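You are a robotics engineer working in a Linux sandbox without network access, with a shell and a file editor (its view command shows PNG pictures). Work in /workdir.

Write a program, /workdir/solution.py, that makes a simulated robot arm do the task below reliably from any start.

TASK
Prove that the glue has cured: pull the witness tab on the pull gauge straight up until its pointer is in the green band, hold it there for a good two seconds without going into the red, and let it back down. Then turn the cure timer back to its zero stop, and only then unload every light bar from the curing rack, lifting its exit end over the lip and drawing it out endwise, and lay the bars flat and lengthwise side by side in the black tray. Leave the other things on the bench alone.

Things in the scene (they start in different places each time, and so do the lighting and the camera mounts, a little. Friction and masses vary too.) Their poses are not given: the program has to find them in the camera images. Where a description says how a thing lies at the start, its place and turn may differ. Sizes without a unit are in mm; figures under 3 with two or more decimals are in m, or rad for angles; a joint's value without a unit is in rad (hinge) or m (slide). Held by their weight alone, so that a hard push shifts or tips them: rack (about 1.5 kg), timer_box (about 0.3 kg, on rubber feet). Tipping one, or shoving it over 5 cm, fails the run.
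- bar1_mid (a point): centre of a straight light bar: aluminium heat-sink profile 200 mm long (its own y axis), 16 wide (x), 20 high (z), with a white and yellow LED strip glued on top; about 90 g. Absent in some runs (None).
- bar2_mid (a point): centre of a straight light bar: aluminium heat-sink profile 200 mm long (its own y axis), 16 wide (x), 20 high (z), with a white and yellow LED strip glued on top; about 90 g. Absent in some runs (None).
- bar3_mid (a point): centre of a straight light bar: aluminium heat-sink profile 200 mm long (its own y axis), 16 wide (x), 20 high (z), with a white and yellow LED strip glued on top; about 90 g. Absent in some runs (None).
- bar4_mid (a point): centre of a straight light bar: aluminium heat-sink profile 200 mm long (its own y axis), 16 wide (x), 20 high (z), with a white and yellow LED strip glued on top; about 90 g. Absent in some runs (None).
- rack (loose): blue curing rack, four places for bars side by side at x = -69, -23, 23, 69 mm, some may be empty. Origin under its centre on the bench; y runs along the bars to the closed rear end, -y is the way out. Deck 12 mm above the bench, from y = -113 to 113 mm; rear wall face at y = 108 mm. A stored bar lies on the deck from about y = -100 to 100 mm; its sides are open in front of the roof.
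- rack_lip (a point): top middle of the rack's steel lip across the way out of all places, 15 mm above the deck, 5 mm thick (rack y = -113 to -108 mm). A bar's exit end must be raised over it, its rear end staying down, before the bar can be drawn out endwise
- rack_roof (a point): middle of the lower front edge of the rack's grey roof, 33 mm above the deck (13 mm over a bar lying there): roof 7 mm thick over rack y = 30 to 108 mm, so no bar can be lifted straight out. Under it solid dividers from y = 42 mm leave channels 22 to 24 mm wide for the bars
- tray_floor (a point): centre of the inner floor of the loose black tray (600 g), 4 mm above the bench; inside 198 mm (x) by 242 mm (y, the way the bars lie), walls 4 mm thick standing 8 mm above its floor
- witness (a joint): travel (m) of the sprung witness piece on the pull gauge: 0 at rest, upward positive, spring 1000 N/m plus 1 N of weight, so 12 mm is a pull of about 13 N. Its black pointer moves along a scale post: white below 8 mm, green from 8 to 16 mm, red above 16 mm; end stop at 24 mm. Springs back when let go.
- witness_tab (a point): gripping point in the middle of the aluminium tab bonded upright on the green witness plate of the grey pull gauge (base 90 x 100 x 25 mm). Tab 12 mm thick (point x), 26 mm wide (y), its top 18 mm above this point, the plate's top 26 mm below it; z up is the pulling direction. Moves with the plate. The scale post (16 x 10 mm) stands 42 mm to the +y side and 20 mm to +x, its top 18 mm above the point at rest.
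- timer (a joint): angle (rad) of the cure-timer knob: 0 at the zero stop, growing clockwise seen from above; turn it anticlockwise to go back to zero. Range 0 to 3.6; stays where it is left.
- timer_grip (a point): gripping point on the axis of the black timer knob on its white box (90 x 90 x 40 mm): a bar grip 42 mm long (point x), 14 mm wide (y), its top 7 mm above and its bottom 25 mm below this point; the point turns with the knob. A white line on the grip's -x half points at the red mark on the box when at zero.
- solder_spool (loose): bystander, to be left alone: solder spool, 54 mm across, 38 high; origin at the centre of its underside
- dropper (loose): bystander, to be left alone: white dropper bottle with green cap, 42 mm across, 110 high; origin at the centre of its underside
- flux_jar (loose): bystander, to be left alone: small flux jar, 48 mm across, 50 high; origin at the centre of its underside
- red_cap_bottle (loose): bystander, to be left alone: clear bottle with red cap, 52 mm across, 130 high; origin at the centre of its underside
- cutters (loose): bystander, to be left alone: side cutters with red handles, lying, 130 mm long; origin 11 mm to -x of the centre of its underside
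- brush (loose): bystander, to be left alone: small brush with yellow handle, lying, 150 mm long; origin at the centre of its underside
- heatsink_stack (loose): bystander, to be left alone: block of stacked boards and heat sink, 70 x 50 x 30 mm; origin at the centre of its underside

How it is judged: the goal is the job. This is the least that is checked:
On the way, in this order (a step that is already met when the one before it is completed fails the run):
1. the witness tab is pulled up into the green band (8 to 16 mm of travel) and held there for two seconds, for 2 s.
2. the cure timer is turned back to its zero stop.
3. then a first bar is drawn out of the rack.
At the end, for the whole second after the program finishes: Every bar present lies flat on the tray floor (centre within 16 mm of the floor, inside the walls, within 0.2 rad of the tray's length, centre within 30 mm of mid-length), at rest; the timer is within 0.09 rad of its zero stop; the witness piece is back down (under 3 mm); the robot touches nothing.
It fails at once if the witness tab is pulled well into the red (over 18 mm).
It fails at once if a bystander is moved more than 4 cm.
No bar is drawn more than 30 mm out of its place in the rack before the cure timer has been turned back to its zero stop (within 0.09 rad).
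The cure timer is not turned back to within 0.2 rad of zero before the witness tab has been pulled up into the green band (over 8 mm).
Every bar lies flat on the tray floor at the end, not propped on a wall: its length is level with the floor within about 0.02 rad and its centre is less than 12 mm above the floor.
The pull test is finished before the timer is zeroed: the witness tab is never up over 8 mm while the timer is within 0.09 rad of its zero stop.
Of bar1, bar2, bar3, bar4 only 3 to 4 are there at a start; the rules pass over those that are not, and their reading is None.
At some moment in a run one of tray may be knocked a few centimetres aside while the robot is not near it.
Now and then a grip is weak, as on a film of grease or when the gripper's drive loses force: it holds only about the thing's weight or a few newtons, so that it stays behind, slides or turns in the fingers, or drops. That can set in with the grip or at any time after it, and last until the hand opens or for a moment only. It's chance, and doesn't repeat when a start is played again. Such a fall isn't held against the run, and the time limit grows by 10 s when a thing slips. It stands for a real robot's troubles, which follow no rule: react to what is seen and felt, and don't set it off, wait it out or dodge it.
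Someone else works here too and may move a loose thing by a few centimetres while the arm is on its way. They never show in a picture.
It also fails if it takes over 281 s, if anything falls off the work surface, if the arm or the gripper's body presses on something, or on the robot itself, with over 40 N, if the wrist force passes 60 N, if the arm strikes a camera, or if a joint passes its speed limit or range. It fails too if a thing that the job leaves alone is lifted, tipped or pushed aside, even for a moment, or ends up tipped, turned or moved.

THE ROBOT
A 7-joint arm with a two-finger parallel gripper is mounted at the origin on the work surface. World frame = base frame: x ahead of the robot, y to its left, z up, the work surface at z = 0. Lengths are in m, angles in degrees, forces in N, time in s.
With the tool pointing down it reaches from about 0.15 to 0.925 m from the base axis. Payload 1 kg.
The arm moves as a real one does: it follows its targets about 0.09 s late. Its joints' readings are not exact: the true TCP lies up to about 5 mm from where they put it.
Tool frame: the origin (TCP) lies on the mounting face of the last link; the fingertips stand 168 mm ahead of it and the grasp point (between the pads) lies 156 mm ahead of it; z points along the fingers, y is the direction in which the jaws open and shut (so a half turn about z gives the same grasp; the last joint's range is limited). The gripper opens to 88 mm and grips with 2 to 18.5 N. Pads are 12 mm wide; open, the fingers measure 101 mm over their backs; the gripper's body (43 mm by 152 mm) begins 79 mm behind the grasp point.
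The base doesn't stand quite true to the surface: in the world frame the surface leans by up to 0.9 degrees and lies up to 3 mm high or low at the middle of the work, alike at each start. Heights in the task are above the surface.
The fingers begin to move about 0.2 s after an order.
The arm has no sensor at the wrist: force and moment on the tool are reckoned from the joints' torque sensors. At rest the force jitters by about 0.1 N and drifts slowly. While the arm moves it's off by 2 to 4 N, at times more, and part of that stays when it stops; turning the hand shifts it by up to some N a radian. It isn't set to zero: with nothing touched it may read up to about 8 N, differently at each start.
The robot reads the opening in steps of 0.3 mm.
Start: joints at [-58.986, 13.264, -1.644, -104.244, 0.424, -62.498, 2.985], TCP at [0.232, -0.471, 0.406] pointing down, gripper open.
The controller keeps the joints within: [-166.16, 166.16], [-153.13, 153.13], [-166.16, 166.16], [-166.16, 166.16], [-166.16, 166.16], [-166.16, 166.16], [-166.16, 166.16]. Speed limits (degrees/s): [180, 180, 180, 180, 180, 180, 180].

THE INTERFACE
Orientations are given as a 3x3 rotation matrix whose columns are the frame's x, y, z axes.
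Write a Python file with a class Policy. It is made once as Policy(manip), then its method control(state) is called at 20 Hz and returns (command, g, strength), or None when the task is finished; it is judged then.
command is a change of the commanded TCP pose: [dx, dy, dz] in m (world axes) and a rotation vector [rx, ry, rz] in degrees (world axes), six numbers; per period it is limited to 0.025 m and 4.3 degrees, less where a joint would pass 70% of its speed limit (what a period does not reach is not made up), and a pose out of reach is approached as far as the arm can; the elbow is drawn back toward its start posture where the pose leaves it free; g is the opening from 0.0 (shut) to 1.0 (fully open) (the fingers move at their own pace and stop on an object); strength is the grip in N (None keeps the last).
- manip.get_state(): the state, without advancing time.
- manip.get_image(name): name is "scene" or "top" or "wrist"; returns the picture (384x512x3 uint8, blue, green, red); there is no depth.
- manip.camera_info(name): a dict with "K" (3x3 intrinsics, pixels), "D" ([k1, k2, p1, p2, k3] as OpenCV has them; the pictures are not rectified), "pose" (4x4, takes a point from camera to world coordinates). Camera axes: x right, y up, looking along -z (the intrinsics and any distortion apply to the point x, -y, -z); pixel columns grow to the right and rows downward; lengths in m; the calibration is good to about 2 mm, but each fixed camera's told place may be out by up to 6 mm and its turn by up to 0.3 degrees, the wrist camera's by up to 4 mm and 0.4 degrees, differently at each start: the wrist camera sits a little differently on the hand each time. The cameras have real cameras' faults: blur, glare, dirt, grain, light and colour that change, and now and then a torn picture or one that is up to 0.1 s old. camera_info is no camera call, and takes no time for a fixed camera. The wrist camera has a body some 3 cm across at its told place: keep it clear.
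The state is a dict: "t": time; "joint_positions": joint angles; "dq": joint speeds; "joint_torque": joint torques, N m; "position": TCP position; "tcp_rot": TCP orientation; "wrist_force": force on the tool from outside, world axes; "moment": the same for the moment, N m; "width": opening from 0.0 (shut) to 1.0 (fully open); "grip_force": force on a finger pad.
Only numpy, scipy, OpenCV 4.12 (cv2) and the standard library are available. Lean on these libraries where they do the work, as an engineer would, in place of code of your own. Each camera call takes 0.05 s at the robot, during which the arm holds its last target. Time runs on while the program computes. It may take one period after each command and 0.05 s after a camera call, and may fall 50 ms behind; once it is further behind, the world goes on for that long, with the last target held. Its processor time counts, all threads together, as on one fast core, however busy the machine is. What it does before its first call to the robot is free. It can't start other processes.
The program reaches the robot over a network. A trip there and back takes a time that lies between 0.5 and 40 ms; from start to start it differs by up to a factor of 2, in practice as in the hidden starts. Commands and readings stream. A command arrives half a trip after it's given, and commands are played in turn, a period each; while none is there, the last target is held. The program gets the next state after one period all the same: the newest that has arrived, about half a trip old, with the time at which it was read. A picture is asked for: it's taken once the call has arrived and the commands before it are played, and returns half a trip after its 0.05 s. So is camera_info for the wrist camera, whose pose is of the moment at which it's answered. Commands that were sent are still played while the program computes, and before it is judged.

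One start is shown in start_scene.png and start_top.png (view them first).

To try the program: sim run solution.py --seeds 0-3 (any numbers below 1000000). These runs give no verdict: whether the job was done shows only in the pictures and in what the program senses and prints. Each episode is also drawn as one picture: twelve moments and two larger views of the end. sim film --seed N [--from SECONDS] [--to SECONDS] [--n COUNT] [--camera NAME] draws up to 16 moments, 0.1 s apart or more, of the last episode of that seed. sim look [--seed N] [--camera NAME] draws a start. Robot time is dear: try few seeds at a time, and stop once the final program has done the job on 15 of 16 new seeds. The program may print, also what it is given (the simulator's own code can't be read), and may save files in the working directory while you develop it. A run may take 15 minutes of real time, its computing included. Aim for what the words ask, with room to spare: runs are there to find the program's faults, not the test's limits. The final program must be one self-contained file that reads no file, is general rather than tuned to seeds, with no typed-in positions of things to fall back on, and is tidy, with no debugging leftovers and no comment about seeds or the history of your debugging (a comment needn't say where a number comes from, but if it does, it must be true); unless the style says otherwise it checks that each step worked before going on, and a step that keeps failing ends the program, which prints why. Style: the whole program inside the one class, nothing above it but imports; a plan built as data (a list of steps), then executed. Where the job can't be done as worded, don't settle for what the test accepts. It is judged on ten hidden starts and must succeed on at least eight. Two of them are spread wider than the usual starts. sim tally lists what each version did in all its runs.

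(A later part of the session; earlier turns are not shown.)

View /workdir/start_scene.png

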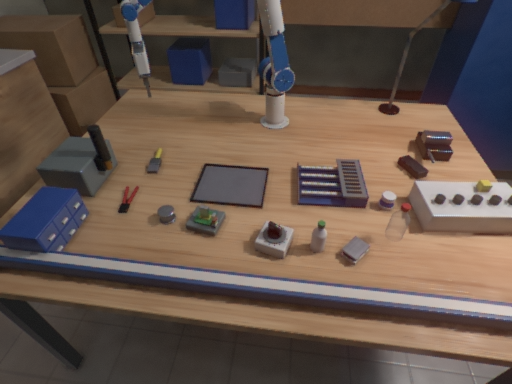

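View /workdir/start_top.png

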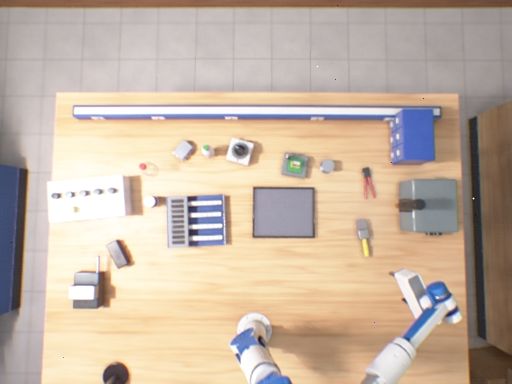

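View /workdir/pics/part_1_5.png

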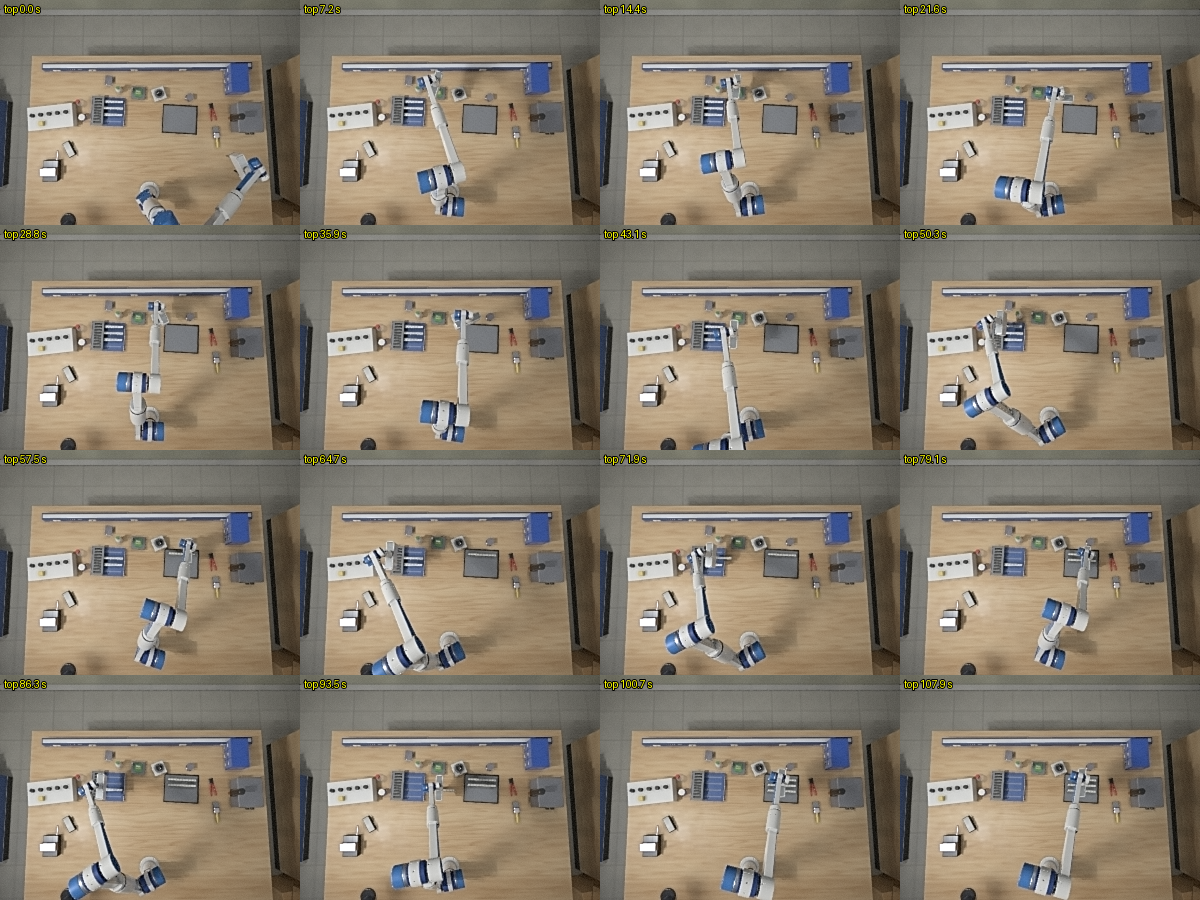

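```bash
cd /workdir && sim film --seed 5 --from 22.5 --to 23.7 --n 4 --camera top; sim film --seed 5 --from 0 --to 107 --n 2 --camera top; python3 -c "
import cv2
for f in ['part_2_5','part_3_5']: print(cv2.imread('pics/'+f+'.png').shape)"
```

```text
picture: /workdir/pics/part_2_5.png
picture: /workdir/pics/part_3_5.png
(900, 1200, 3)
(450, 1200, 3)
```

```bash
cd /workdir && python3 -c "
import cv2,numpy as np
a=cv2.imread('pics/part_2_5.png'); b=cv2.imread('pics/part_3_5.png')
T=[b[:,:600],a[:450,:600],a[450:,600:],b[:,600:]]
cv2.imwrite('m.png',np.vstack([cv2.resize(t[130:290,140:470],None,fx=2.4,fy=2.4,interpolation=cv2.INTER_CUBIC) for t in T]))"
```

View /workdir/m.png

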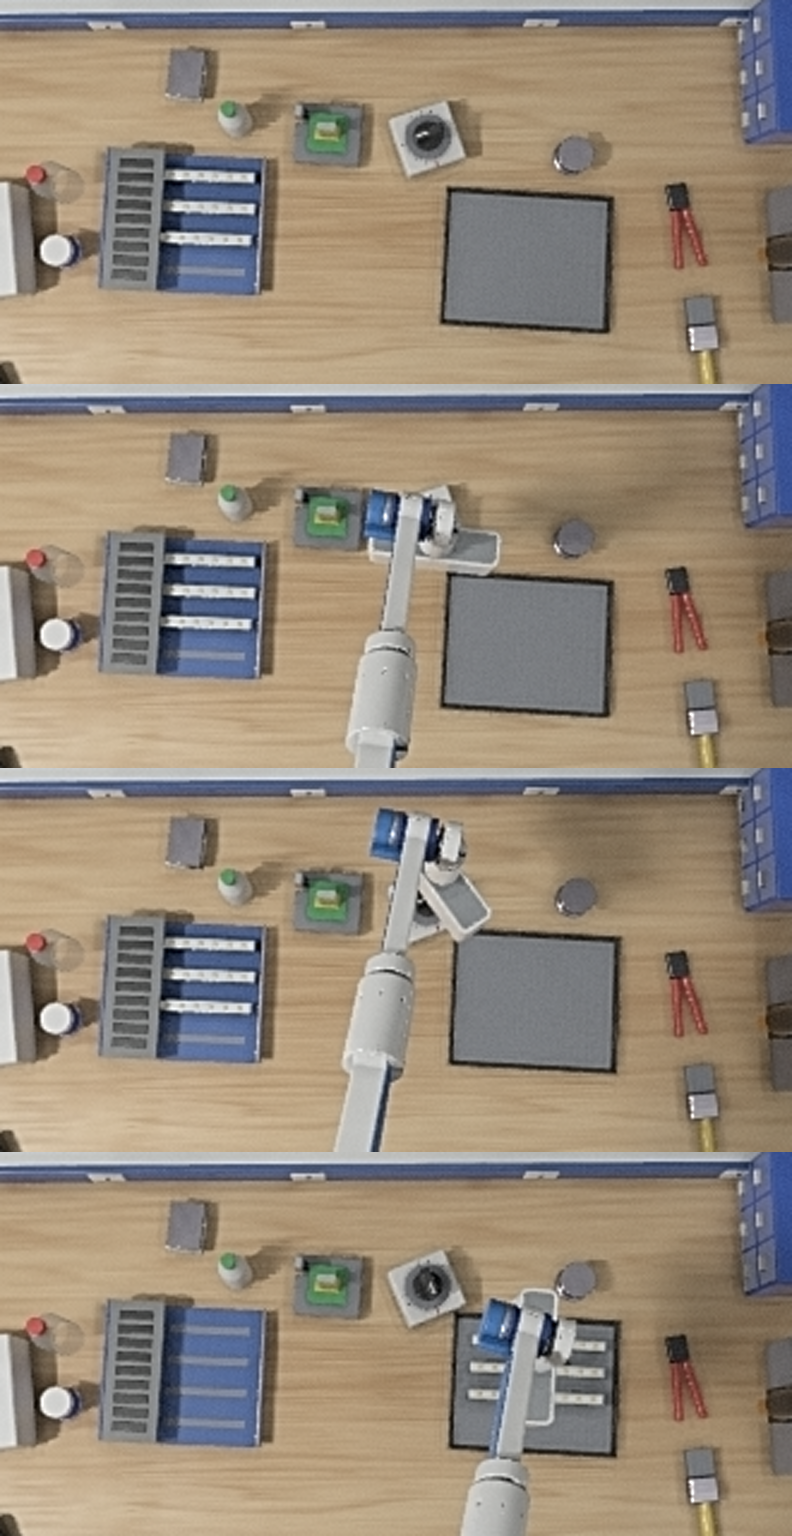

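```bash
cd /workdir && sim run solution.py --seeds 200-203; sim tally | tail -1
```

```text
seed 200: ran (103.85 s, 4.47 s of it while the program computed)
  peaks (forces smoothed over 0.04 s; joint_speed as a share of its limit): {'wrist_N': 14.56, 'joint_speed': 0.46}
  printed:
    18.4 s: held the tab at 11.6 mm, 15.0 N.
    36.7 s: the timer reads -0.016 rad.
    102.3 s: done, 3 bars are in the tray.
seed 201: ran (119.99 s, 5.23 s of it while the program computed)
  peaks (forces smoothed over 0.04 s; joint_speed as a share of its limit): {'wrist_N': 14.69, 'joint_speed': 0.54}; upsets: ['tray knocked at 42.3 s']
  printed:
    18.0 s: held the tab at 11.8 mm, 16.7 N.
    35.3 s: the timer reads -0.015 rad.
    118.5 s: done, 4 bars are in the tray.
seed 202: ran (101.71 s, 4.09 s of it while the program computed)
  peaks (forces smoothed over 0.04 s; joint_speed as a share of its limit): {'wrist_N': 14.34, 'joint_speed': 0.52}; upsets: ['tray knocked at 21.2 s']
  printed:
    18.1 s: held the tab at 11.2 mm, 14.8 N.
    35.3 s: the timer reads 0.012 rad.
    100.2 s: done, 3 bars are in the tray.
seed 203: ran (97.92 s, 4.72 s of it while the program computed)
  peaks (forces smoothed over 0.04 s; joint_speed as a share of its limit): {'wrist_N': 14.61, 'joint_speed': 0.49}; upsets: ['tray was moved 23 mm at 3.3 s', 'tray knocked at 25.6 s']
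  printed:
    18.1 s: held the tab at 11.6 mm, 13.3 N.
    34.6 s: the timer reads -0.018 rad.
    96.4 s: done, 3 bars are in the tray.
seed 200 drawn, picture: /workdir/pics/film_32_200.png
seed 201 drawn, picture: /workdir/pics/film_32_201.png
seed 202 drawn, picture: /workdir/pics/film_32_202.png
seed 203 drawn, picture: /workdir/pics/film_32_203.png
4 run
version 12, solution.py as it stands: 4 runs, on seeds 200-203; peak wrist force 15 N, highest fall 0 mm, largest shift of a thing to be left alone 0 mm
```

```bash
cd /workdir && cat > ends.py <<'E'
import cv2,numpy as np,sys,glob,os
R=[]
for s in sys.argv[1:]:
    f=max(glob.glob(f'pics/film_*_{s}.png'),key=os.path.getmtime); im=cv2.imread(f)[675:].copy()
    cv2.putText(im,s,(10,50),0,1,(0,0,255),2); R.append(im)
cv2.imwrite('m.png',np.vstack(R))
E
python3 ends.py 200 201 202 203
```

View /workdir/m.png

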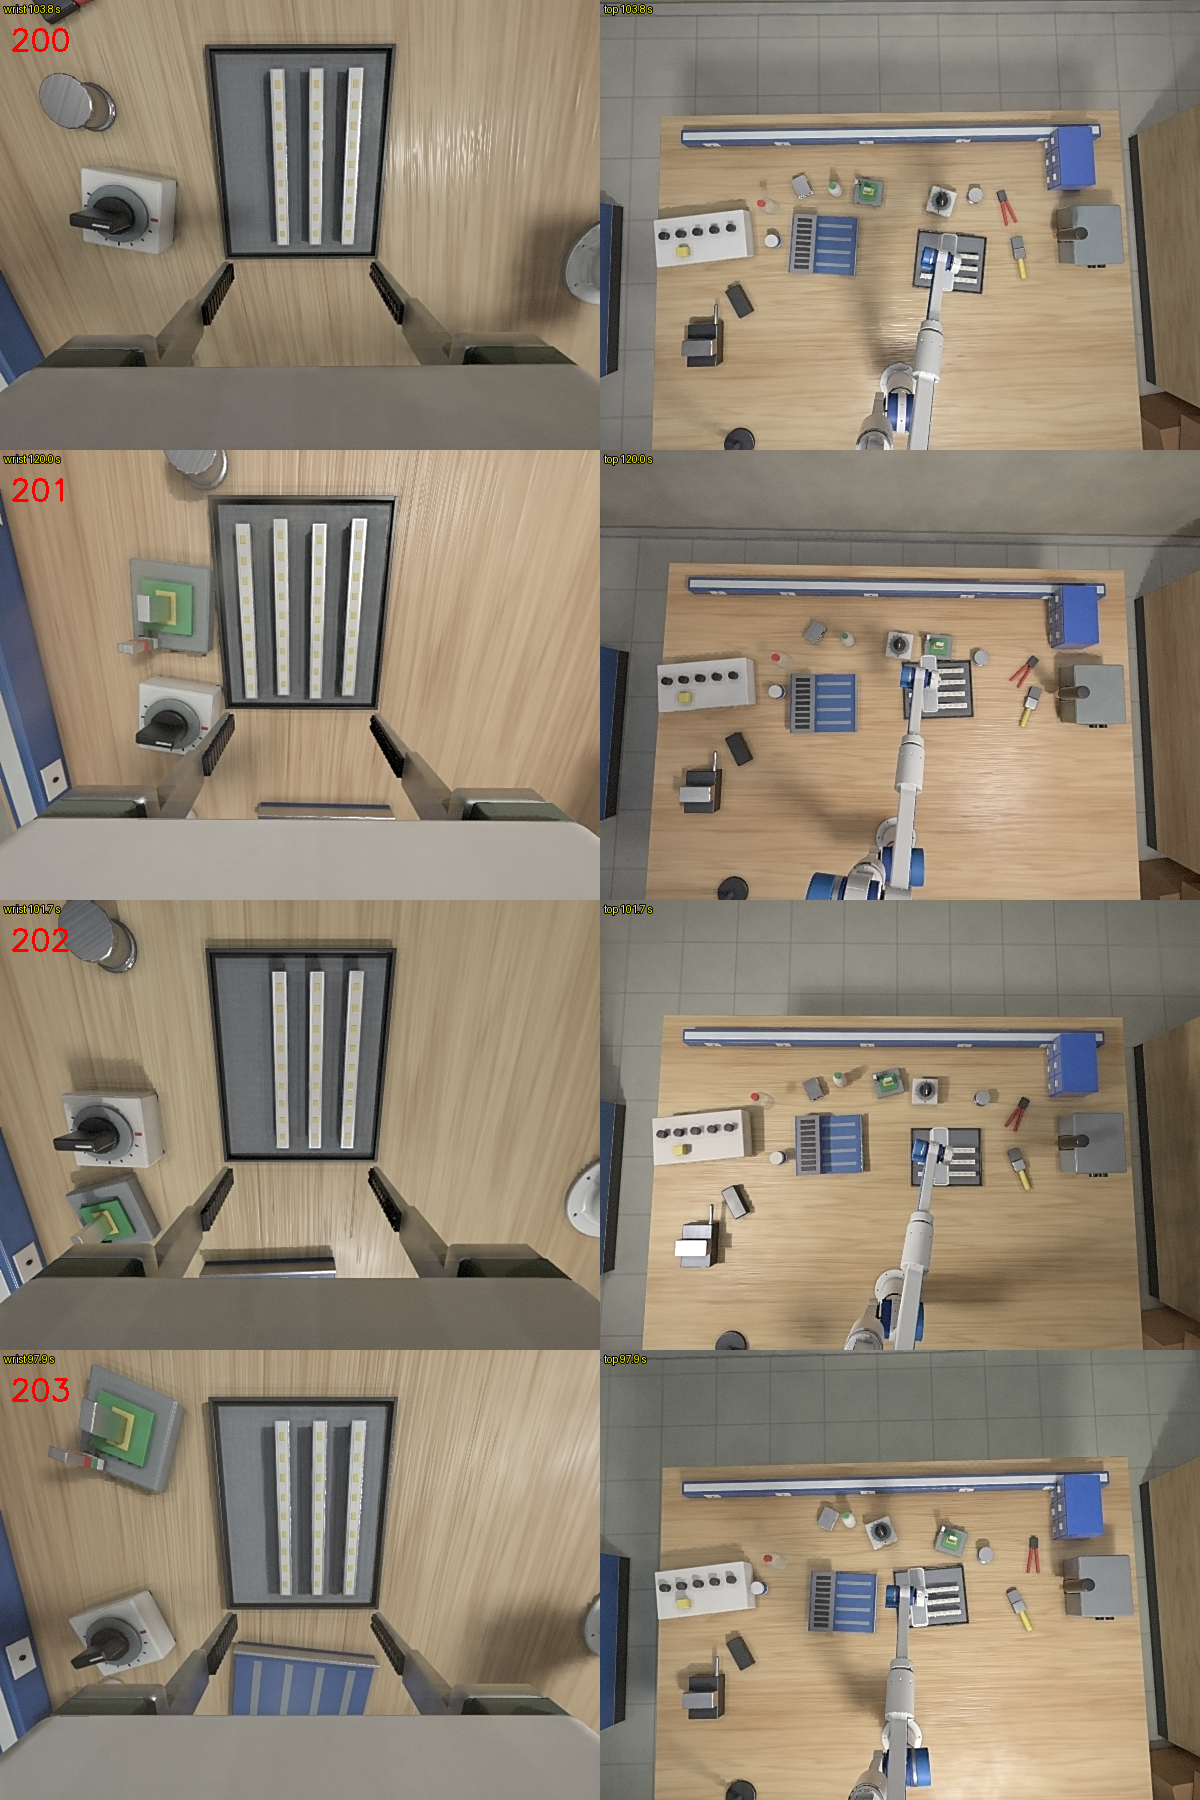

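```bash
cd /workdir && sim run solution.py --seeds 204-207; sim tally | tail -1; python3 ends.py 204 205 206 207
```

View /workdir/m.png

```text
seed 204: ran (98.81 s, 4.54 s of it while the program computed)
  peaks (forces smoothed over 0.04 s; joint_speed as a share of its limit): {'wrist_N': 15.01, 'joint_speed': 0.47}; upsets: ['tray knocked at 57.5 s']
  printed:
    18.0 s: held the tab at 11.7 mm, 15.8 N.
    34.2 s: the timer reads -0.028 rad.
    97.3 s: done, 3 bars are in the tray.
seed 205: ran (122.82 s, 5.19 s of it while the program computed)
  peaks (forces smoothed over 0.04 s; joint_speed as a share of its limit): {'wrist_N': 14.75, 'joint_speed': 0.46}; upsets: ['tray was moved 21 mm at 3.0 s', 'tray knocked at 48.5 s']
  printed:
    17.8 s: held the tab at 11.4 mm, 16.4 N.
    35.8 s: the timer reads -0.020 rad.
    121.3 s: done, 4 bars are in the tray.
seed 206: ran (121.62 s, 5.04 s of it while the program computed)
  peaks (forces smoothed over 0.04 s; joint_speed as a share of its limit): {'wrist_N': 14.61, 'joint_speed': 0.51}; upsets: ['tray was moved 22 mm at 3.1 s', 'tray knocked at 58.3 s']
  printed:
    17.6 s: held the tab at 11.3 mm, 15.5 N.
    34.0 s: the timer reads -0.011 rad.
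    120.1 s: done, 4 bars are in the tray.
seed 207: ran (128.46 s, 5.28 s of it while the program computed)
  peaks (forces smoothed over 0.04 s; joint_speed as a share of its limit): {'wrist_N': 14.54, 'joint_speed': 0.49}; upsets: ['tray was moved 16 mm at 2.8 s', 'tray knocked at 8.2 s']
  printed:
    18.1 s: held the tab at 11.7 mm, 15.7 N.
    47.4 s: the timer reads -0.018 rad.
    126.9 s: done, 4 bars are in the tray.
seed 204 drawn, picture: /workdir/pics/film_36_204.png
seed 205 drawn, picture: /workdir/pics/film_36_205.png
seed 206 drawn, picture: /workdir/pics/film_36_206.png
seed 207 drawn, picture: /workdir/pics/film_36_207.png
4 run
version 12, solution.py as it stands: 8 runs, on seeds 200-207; peak wrist force 15 N, highest fall 0 mm, largest shift of a thing to be left alone 0 mm
```

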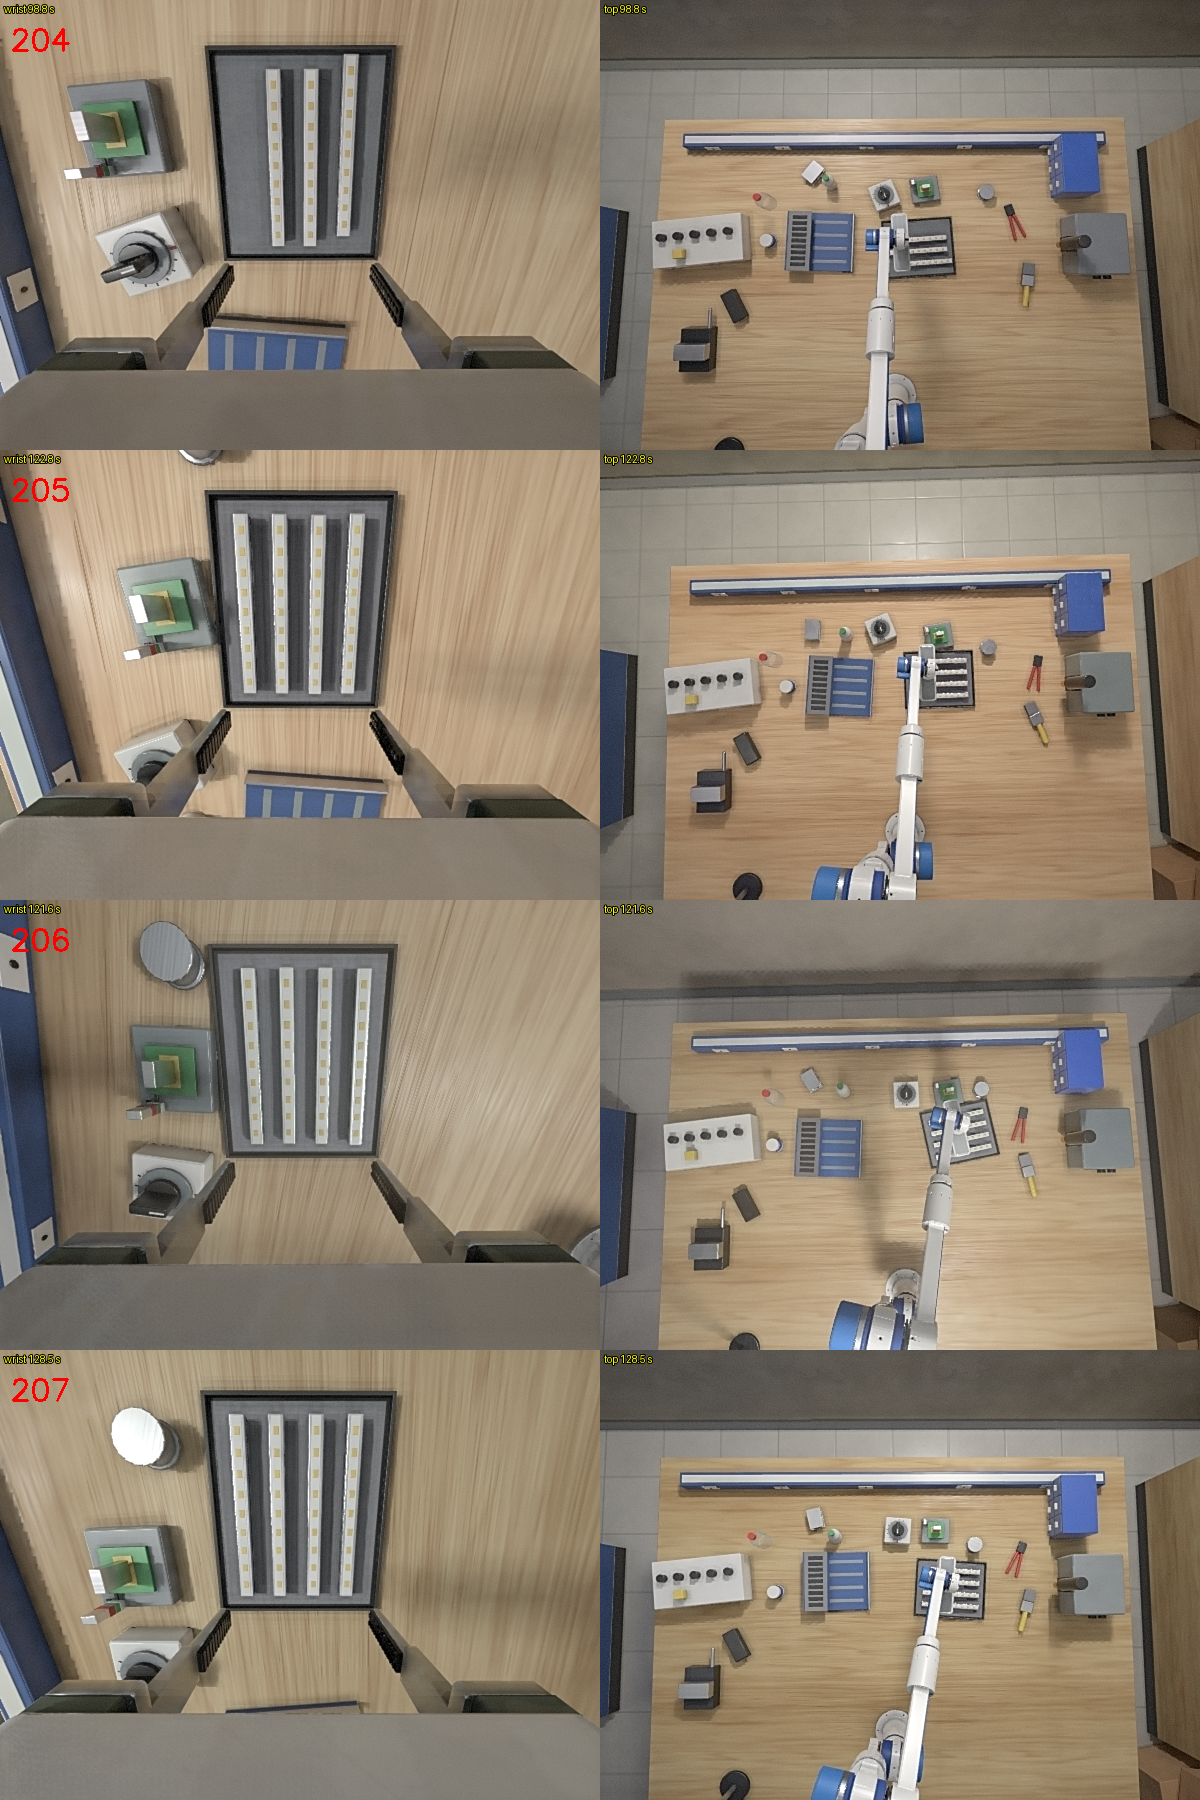

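```bash
cd /workdir && sim run solution.py --seeds 208-211; sim tally | tail -1; python3 ends.py 208 209 210 211
```

View /workdir/m.png

```text
seed 208: ran (129.82 s, 6.67 s of it while the program computed)
  peaks (forces smoothed over 0.04 s; joint_speed as a share of its limit): {'wrist_N': 14.31, 'joint_speed': 0.48}; upsets: ['tray knocked at 43.7 s']
  printed:
    18.8 s: held the tab at 11.7 mm, 16.0 N.
    35.9 s: the timer reads -0.022 rad.
    68.0 s: unload bar 2, attempt 1: the bar dropped
    128.1 s: done, 4 bars are in the tray.
seed 209: ran (98.37 s, 4.5 s of it while the program computed)
  peaks (forces smoothed over 0.04 s; joint_speed as a share of its limit): {'wrist_N': 14.47, 'joint_speed': 0.47}
  printed:
    18.0 s: held the tab at 11.7 mm, 15.2 N.
    36.6 s: the timer reads -0.014 rad.
    96.9 s: done, 3 bars are in the tray.
seed 210: ran (104.35 s, 4.98 s of it while the program computed)
  peaks (forces smoothed over 0.04 s; joint_speed as a share of its limit): {'wrist_N': 14.3, 'joint_speed': 0.49}; upsets: ['tray was moved 23 mm at 3.5 s', 'tray knocked at 20.5 s']
  printed:
    18.9 s: held the tab at 11.6 mm, 14.3 N.
    36.0 s: the timer reads -0.016 rad.
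    102.8 s: done, 3 bars are in the tray.
seed 211: ran (115.62 s, 5.38 s of it while the program computed)
  peaks (forces smoothed over 0.04 s; joint_speed as a share of its limit): {'wrist_N': 23.48, 'joint_speed': 0.51}; upsets: ['tray was moved 22 mm at 3.1 s', 'tray knocked at 20.3 s']
  printed:
    18.0 s: held the tab at 11.7 mm, 16.6 N.
    46.7 s: the timer reads -0.014 rad.
    84.4 s: unload bar 2, attempt 1: the bar ran into something
    113.8 s: done, 3 bars are in the tray.
seed 208 drawn, picture: /workdir/pics/film_40_208.png
seed 209 drawn, picture: /workdir/pics/film_40_209.png
seed 210 drawn, picture: /workdir/pics/film_40_210.png
seed 211 drawn, picture: /workdir/pics/film_40_211.png
4 run
version 12, solution.py as it stands: 12 runs, on seeds 200-211; peak wrist force 24 N, highest fall 0 mm, largest shift of a thing to be left alone 0 mm
```

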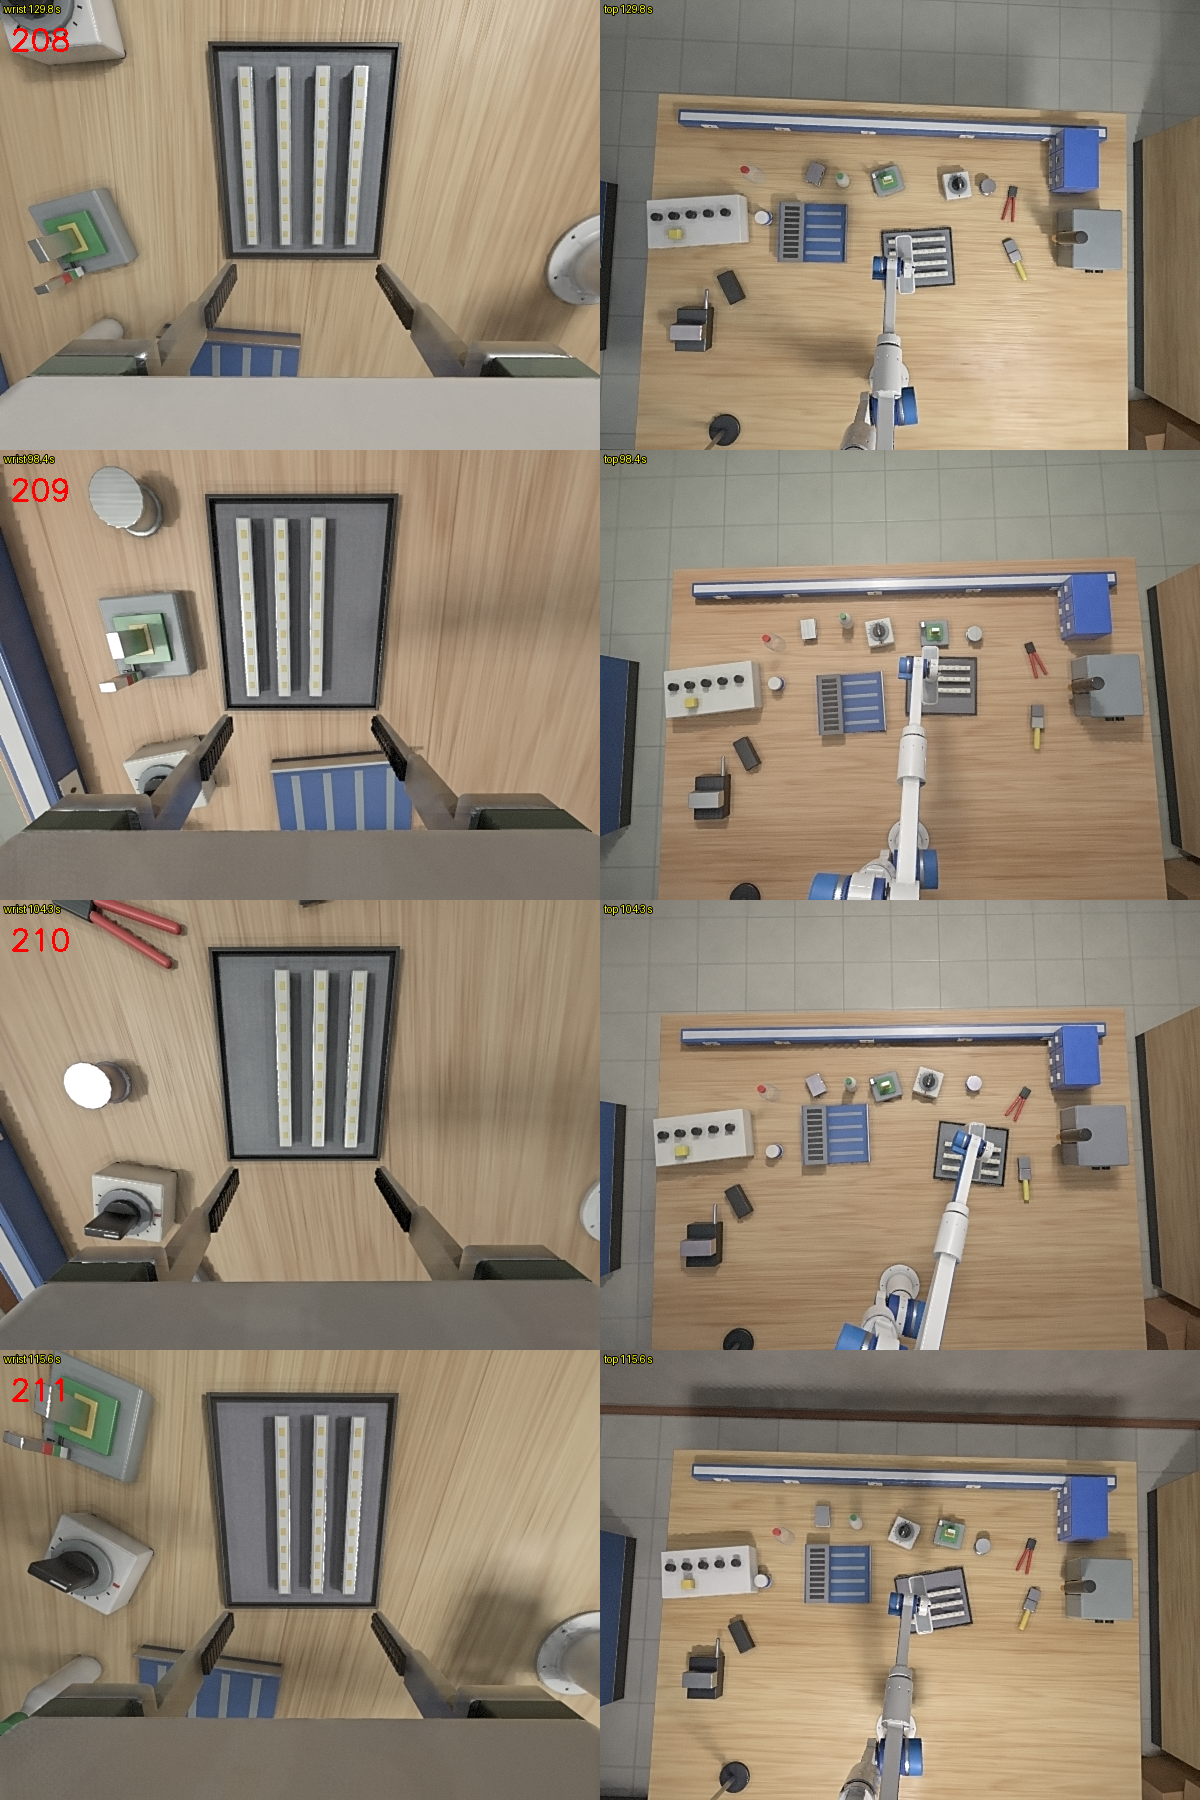

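```bash
cd /workdir && sim film --seed 211 --from 74 --to 87 --n 16 --camera wrist; sim film --seed 208 --from 63.5 --to 69.5 --n 12 --camera wrist
```

```text
picture: /workdir/pics/part_4_211.png
picture: /workdir/pics/part_5_208.png
```

View /workdir/pics/part_4_211.png

View /workdir/pics/part_5_208.png

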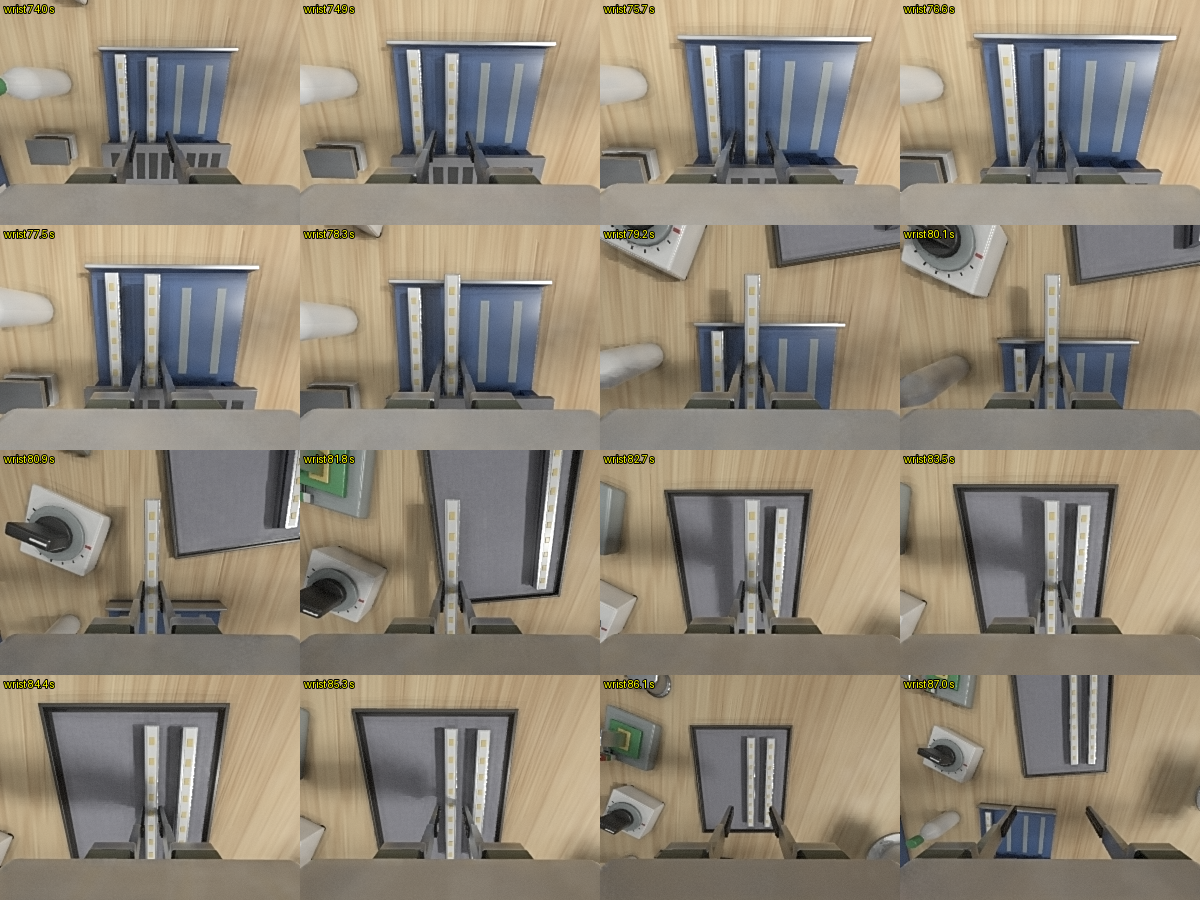

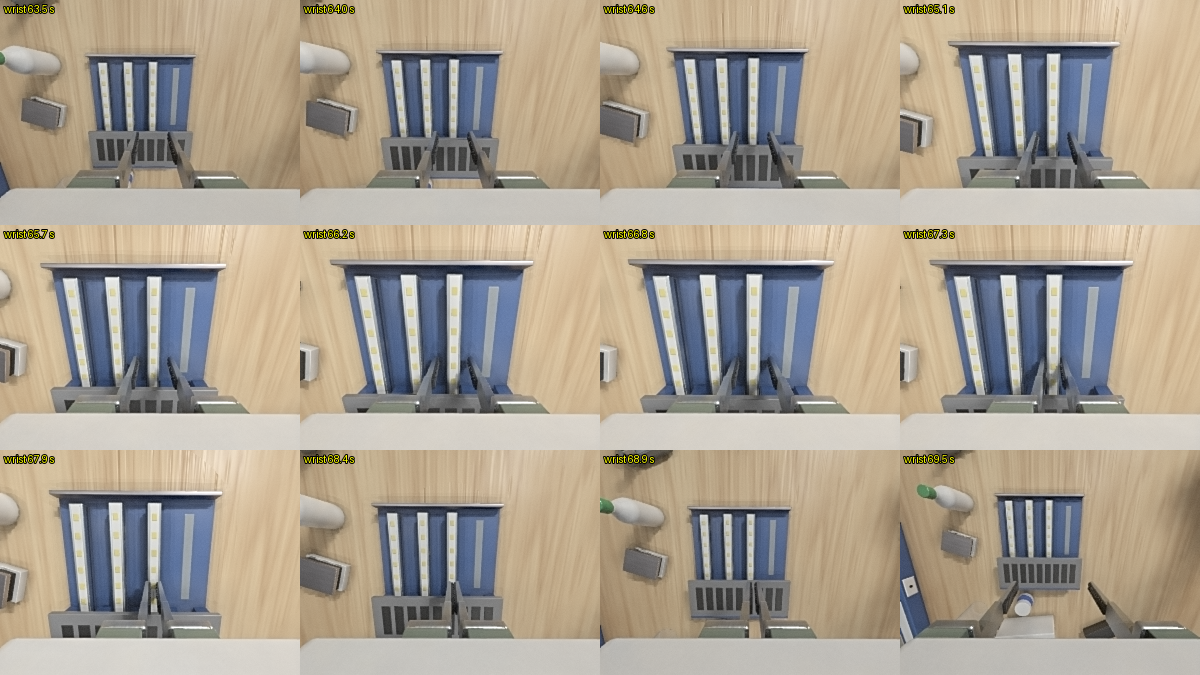

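```bash
cd /workdir && python3 - <<'E'
import pickle,glob,os,numpy as np
for f in sorted(glob.glob('d/r_*.pkl'),key=os.path.getmtime)[-10:]:
    rec,log=pickle.load(open(f,'rb'))
    out=[];z0=None
    for i,(st,T,w) in enumerate(log):
        if w.endswith('lay/move') or w.endswith('lay/move/command'):
            if z0 is None: z0=T[2,3]
            z=T[2,3]
        elif z0 is not None:
            if z<z0+0.001: out.append(round((z0-z)*1000,1))
            z0=None
    print(f,out)
E
```

```text
d/r_24357728.pkl []
d/r_24357661.pkl []
d/r_24745171.pkl [np.float64(4.2)]
d/r_24745257.pkl [np.float64(5.9), np.float64(5.6), np.float64(5.6), np.float64(5.6)]
d/r_25618308.pkl []
d/r_25618538.pkl [np.float64(6.3), np.float64(5.9), np.float64(5.6)]
d/r_25618543.pkl [np.float64(6.3), np.float64(6.3), np.float64(6.6)]
d/r_25618465.pkl [np.float64(7.8), np.float64(5.9), np.float64(6.6), np.float64(5.9)]
d/r_26702713.pkl [np.float64(5.9), np.float64(6.6), np.float64(6.3)]
d/r_26914142.pkl [np.float64(5.6), np.float64(5.6), np.float64(5.9)]
```

```bash
cd /workdir && sim run solution.py --seeds 212-215; sim tally | tail -1; python3 ends.py 212 213 214 215
```

View /workdir/m.png

```text
seed 212: ran (126.97 s, 5.22 s of it while the program computed)
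  peaks (forces smoothed over 0.04 s; joint_speed as a share of its limit): {'wrist_N': 14.92, 'joint_speed': 0.51}
  printed:
    18.1 s: held the tab at 10.9 mm, 15.1 N.
    34.4 s: the timer reads 0.013 rad.
    83.2 s: unload bar 3, attempt 1: the bar dropped
    125.3 s: done, 4 bars are in the tray.
seed 213: ran (95.81 s, 4.32 s of it while the program computed)
  peaks (forces smoothed over 0.04 s; joint_speed as a share of its limit): {'wrist_N': 14.93, 'joint_speed': 0.45}
  printed:
    17.6 s: held the tab at 11.7 mm, 16.9 N.
    35.9 s: the timer reads -0.018 rad.
    94.3 s: done, 3 bars are in the tray.
seed 214: ran (97.99 s, 4.42 s of it while the program computed)
  peaks (forces smoothed over 0.04 s; joint_speed as a share of its limit): {'wrist_N': 14.82, 'joint_speed': 0.47}; upsets: ['tray was moved 24 mm at 3.1 s', 'tray knocked at 22.0 s']
  printed:
    17.9 s: held the tab at 11.5 mm, 15.0 N.
    33.8 s: the timer reads -0.015 rad.
    96.5 s: done, 3 bars are in the tray.
seed 215: ran (110.0 s, 4.4 s of it while the program computed)
  peaks (forces smoothed over 0.04 s; joint_speed as a share of its limit): {'wrist_N': 14.5, 'joint_speed': 0.49}; upsets: ['tray was moved 25 mm at 3.6 s', 'tray knocked at 41.3 s']
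  printed:
    0.3 s: calibrate the wrist camera, attempt 1: the fingers are not seen clearly
    19.3 s: held the tab at 12.1 mm, 14.7 N.
    37.5 s: the timer reads -0.015 rad.
    108.5 s: done, 3 bars are in the tray.
seed 212 drawn, picture: /workdir/pics/film_44_212.png
seed 213 drawn, picture: /workdir/pics/film_44_213.png
seed 214 drawn, picture: /workdir/pics/film_44_214.png
seed 215 drawn, picture: /workdir/pics/film_44_215.png
4 run
version 12, solution.py as it stands: 16 runs, on seeds 200-215; peak wrist force 24 N, highest fall 0 mm, largest shift of a thing to be left alone 0 mm
```

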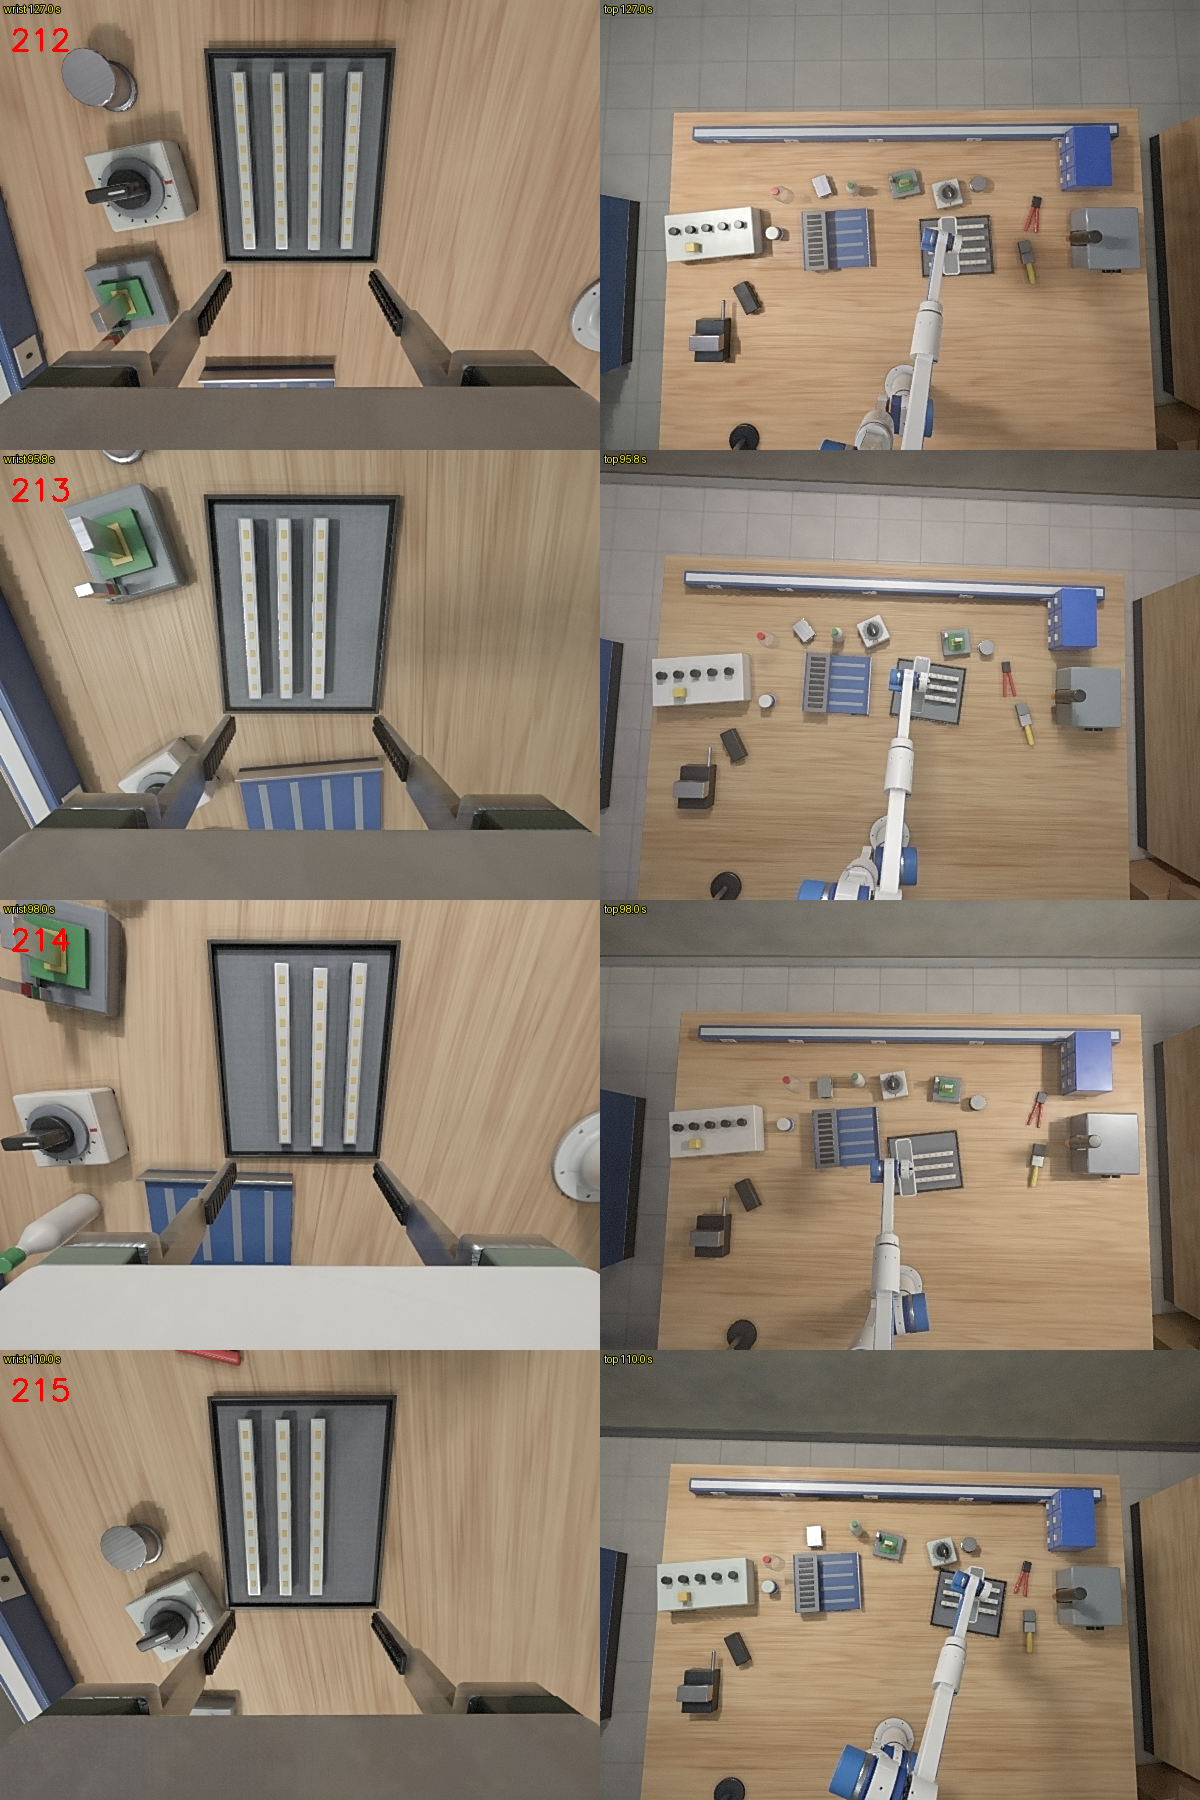

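```bash
cd /workdir && sim film --seed 212 --from 81.5 --to 85 --n 8 --camera wrist | tee /tmp/o; cp $(awk '{print $2}' /tmp/o) m.png; python3 - <<'E'
import ast,re
s=open('solution.py').read(); t=ast.parse(s)
print([type(n).__name__ for n in t.body])
print('unused:',[n.name for n in t.body[-1].body if isinstance(n,ast.FunctionDef) and len(re.findall(r'\b'+n.name+r'\b',s))<2])
print(re.findall(r'seed|open\(|pickle|debug|imwrite',s))
E
sim tally | tail -1
```

View /workdir/m.png

```text
picture: /workdir/pics/part_6_212.png
['ImportFrom', 'Import', 'Import', 'ImportFrom', 'ClassDef']
unused: ['__init__', 'control']
[]
version 12, solution.py as it stands: 16 runs, on seeds 200-215; peak wrist force 24 N, highest fall 0 mm, largest shift of a thing to be left alone 0 mm
```

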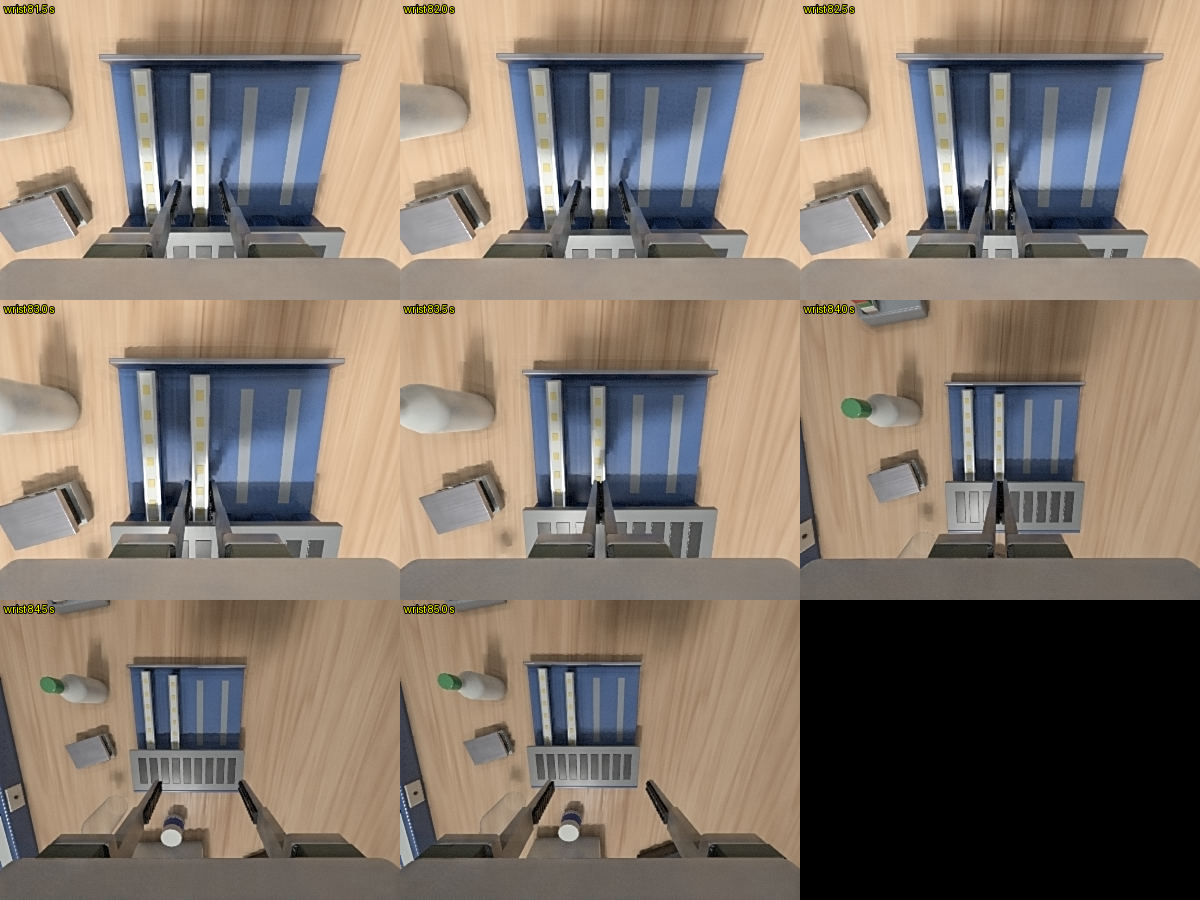

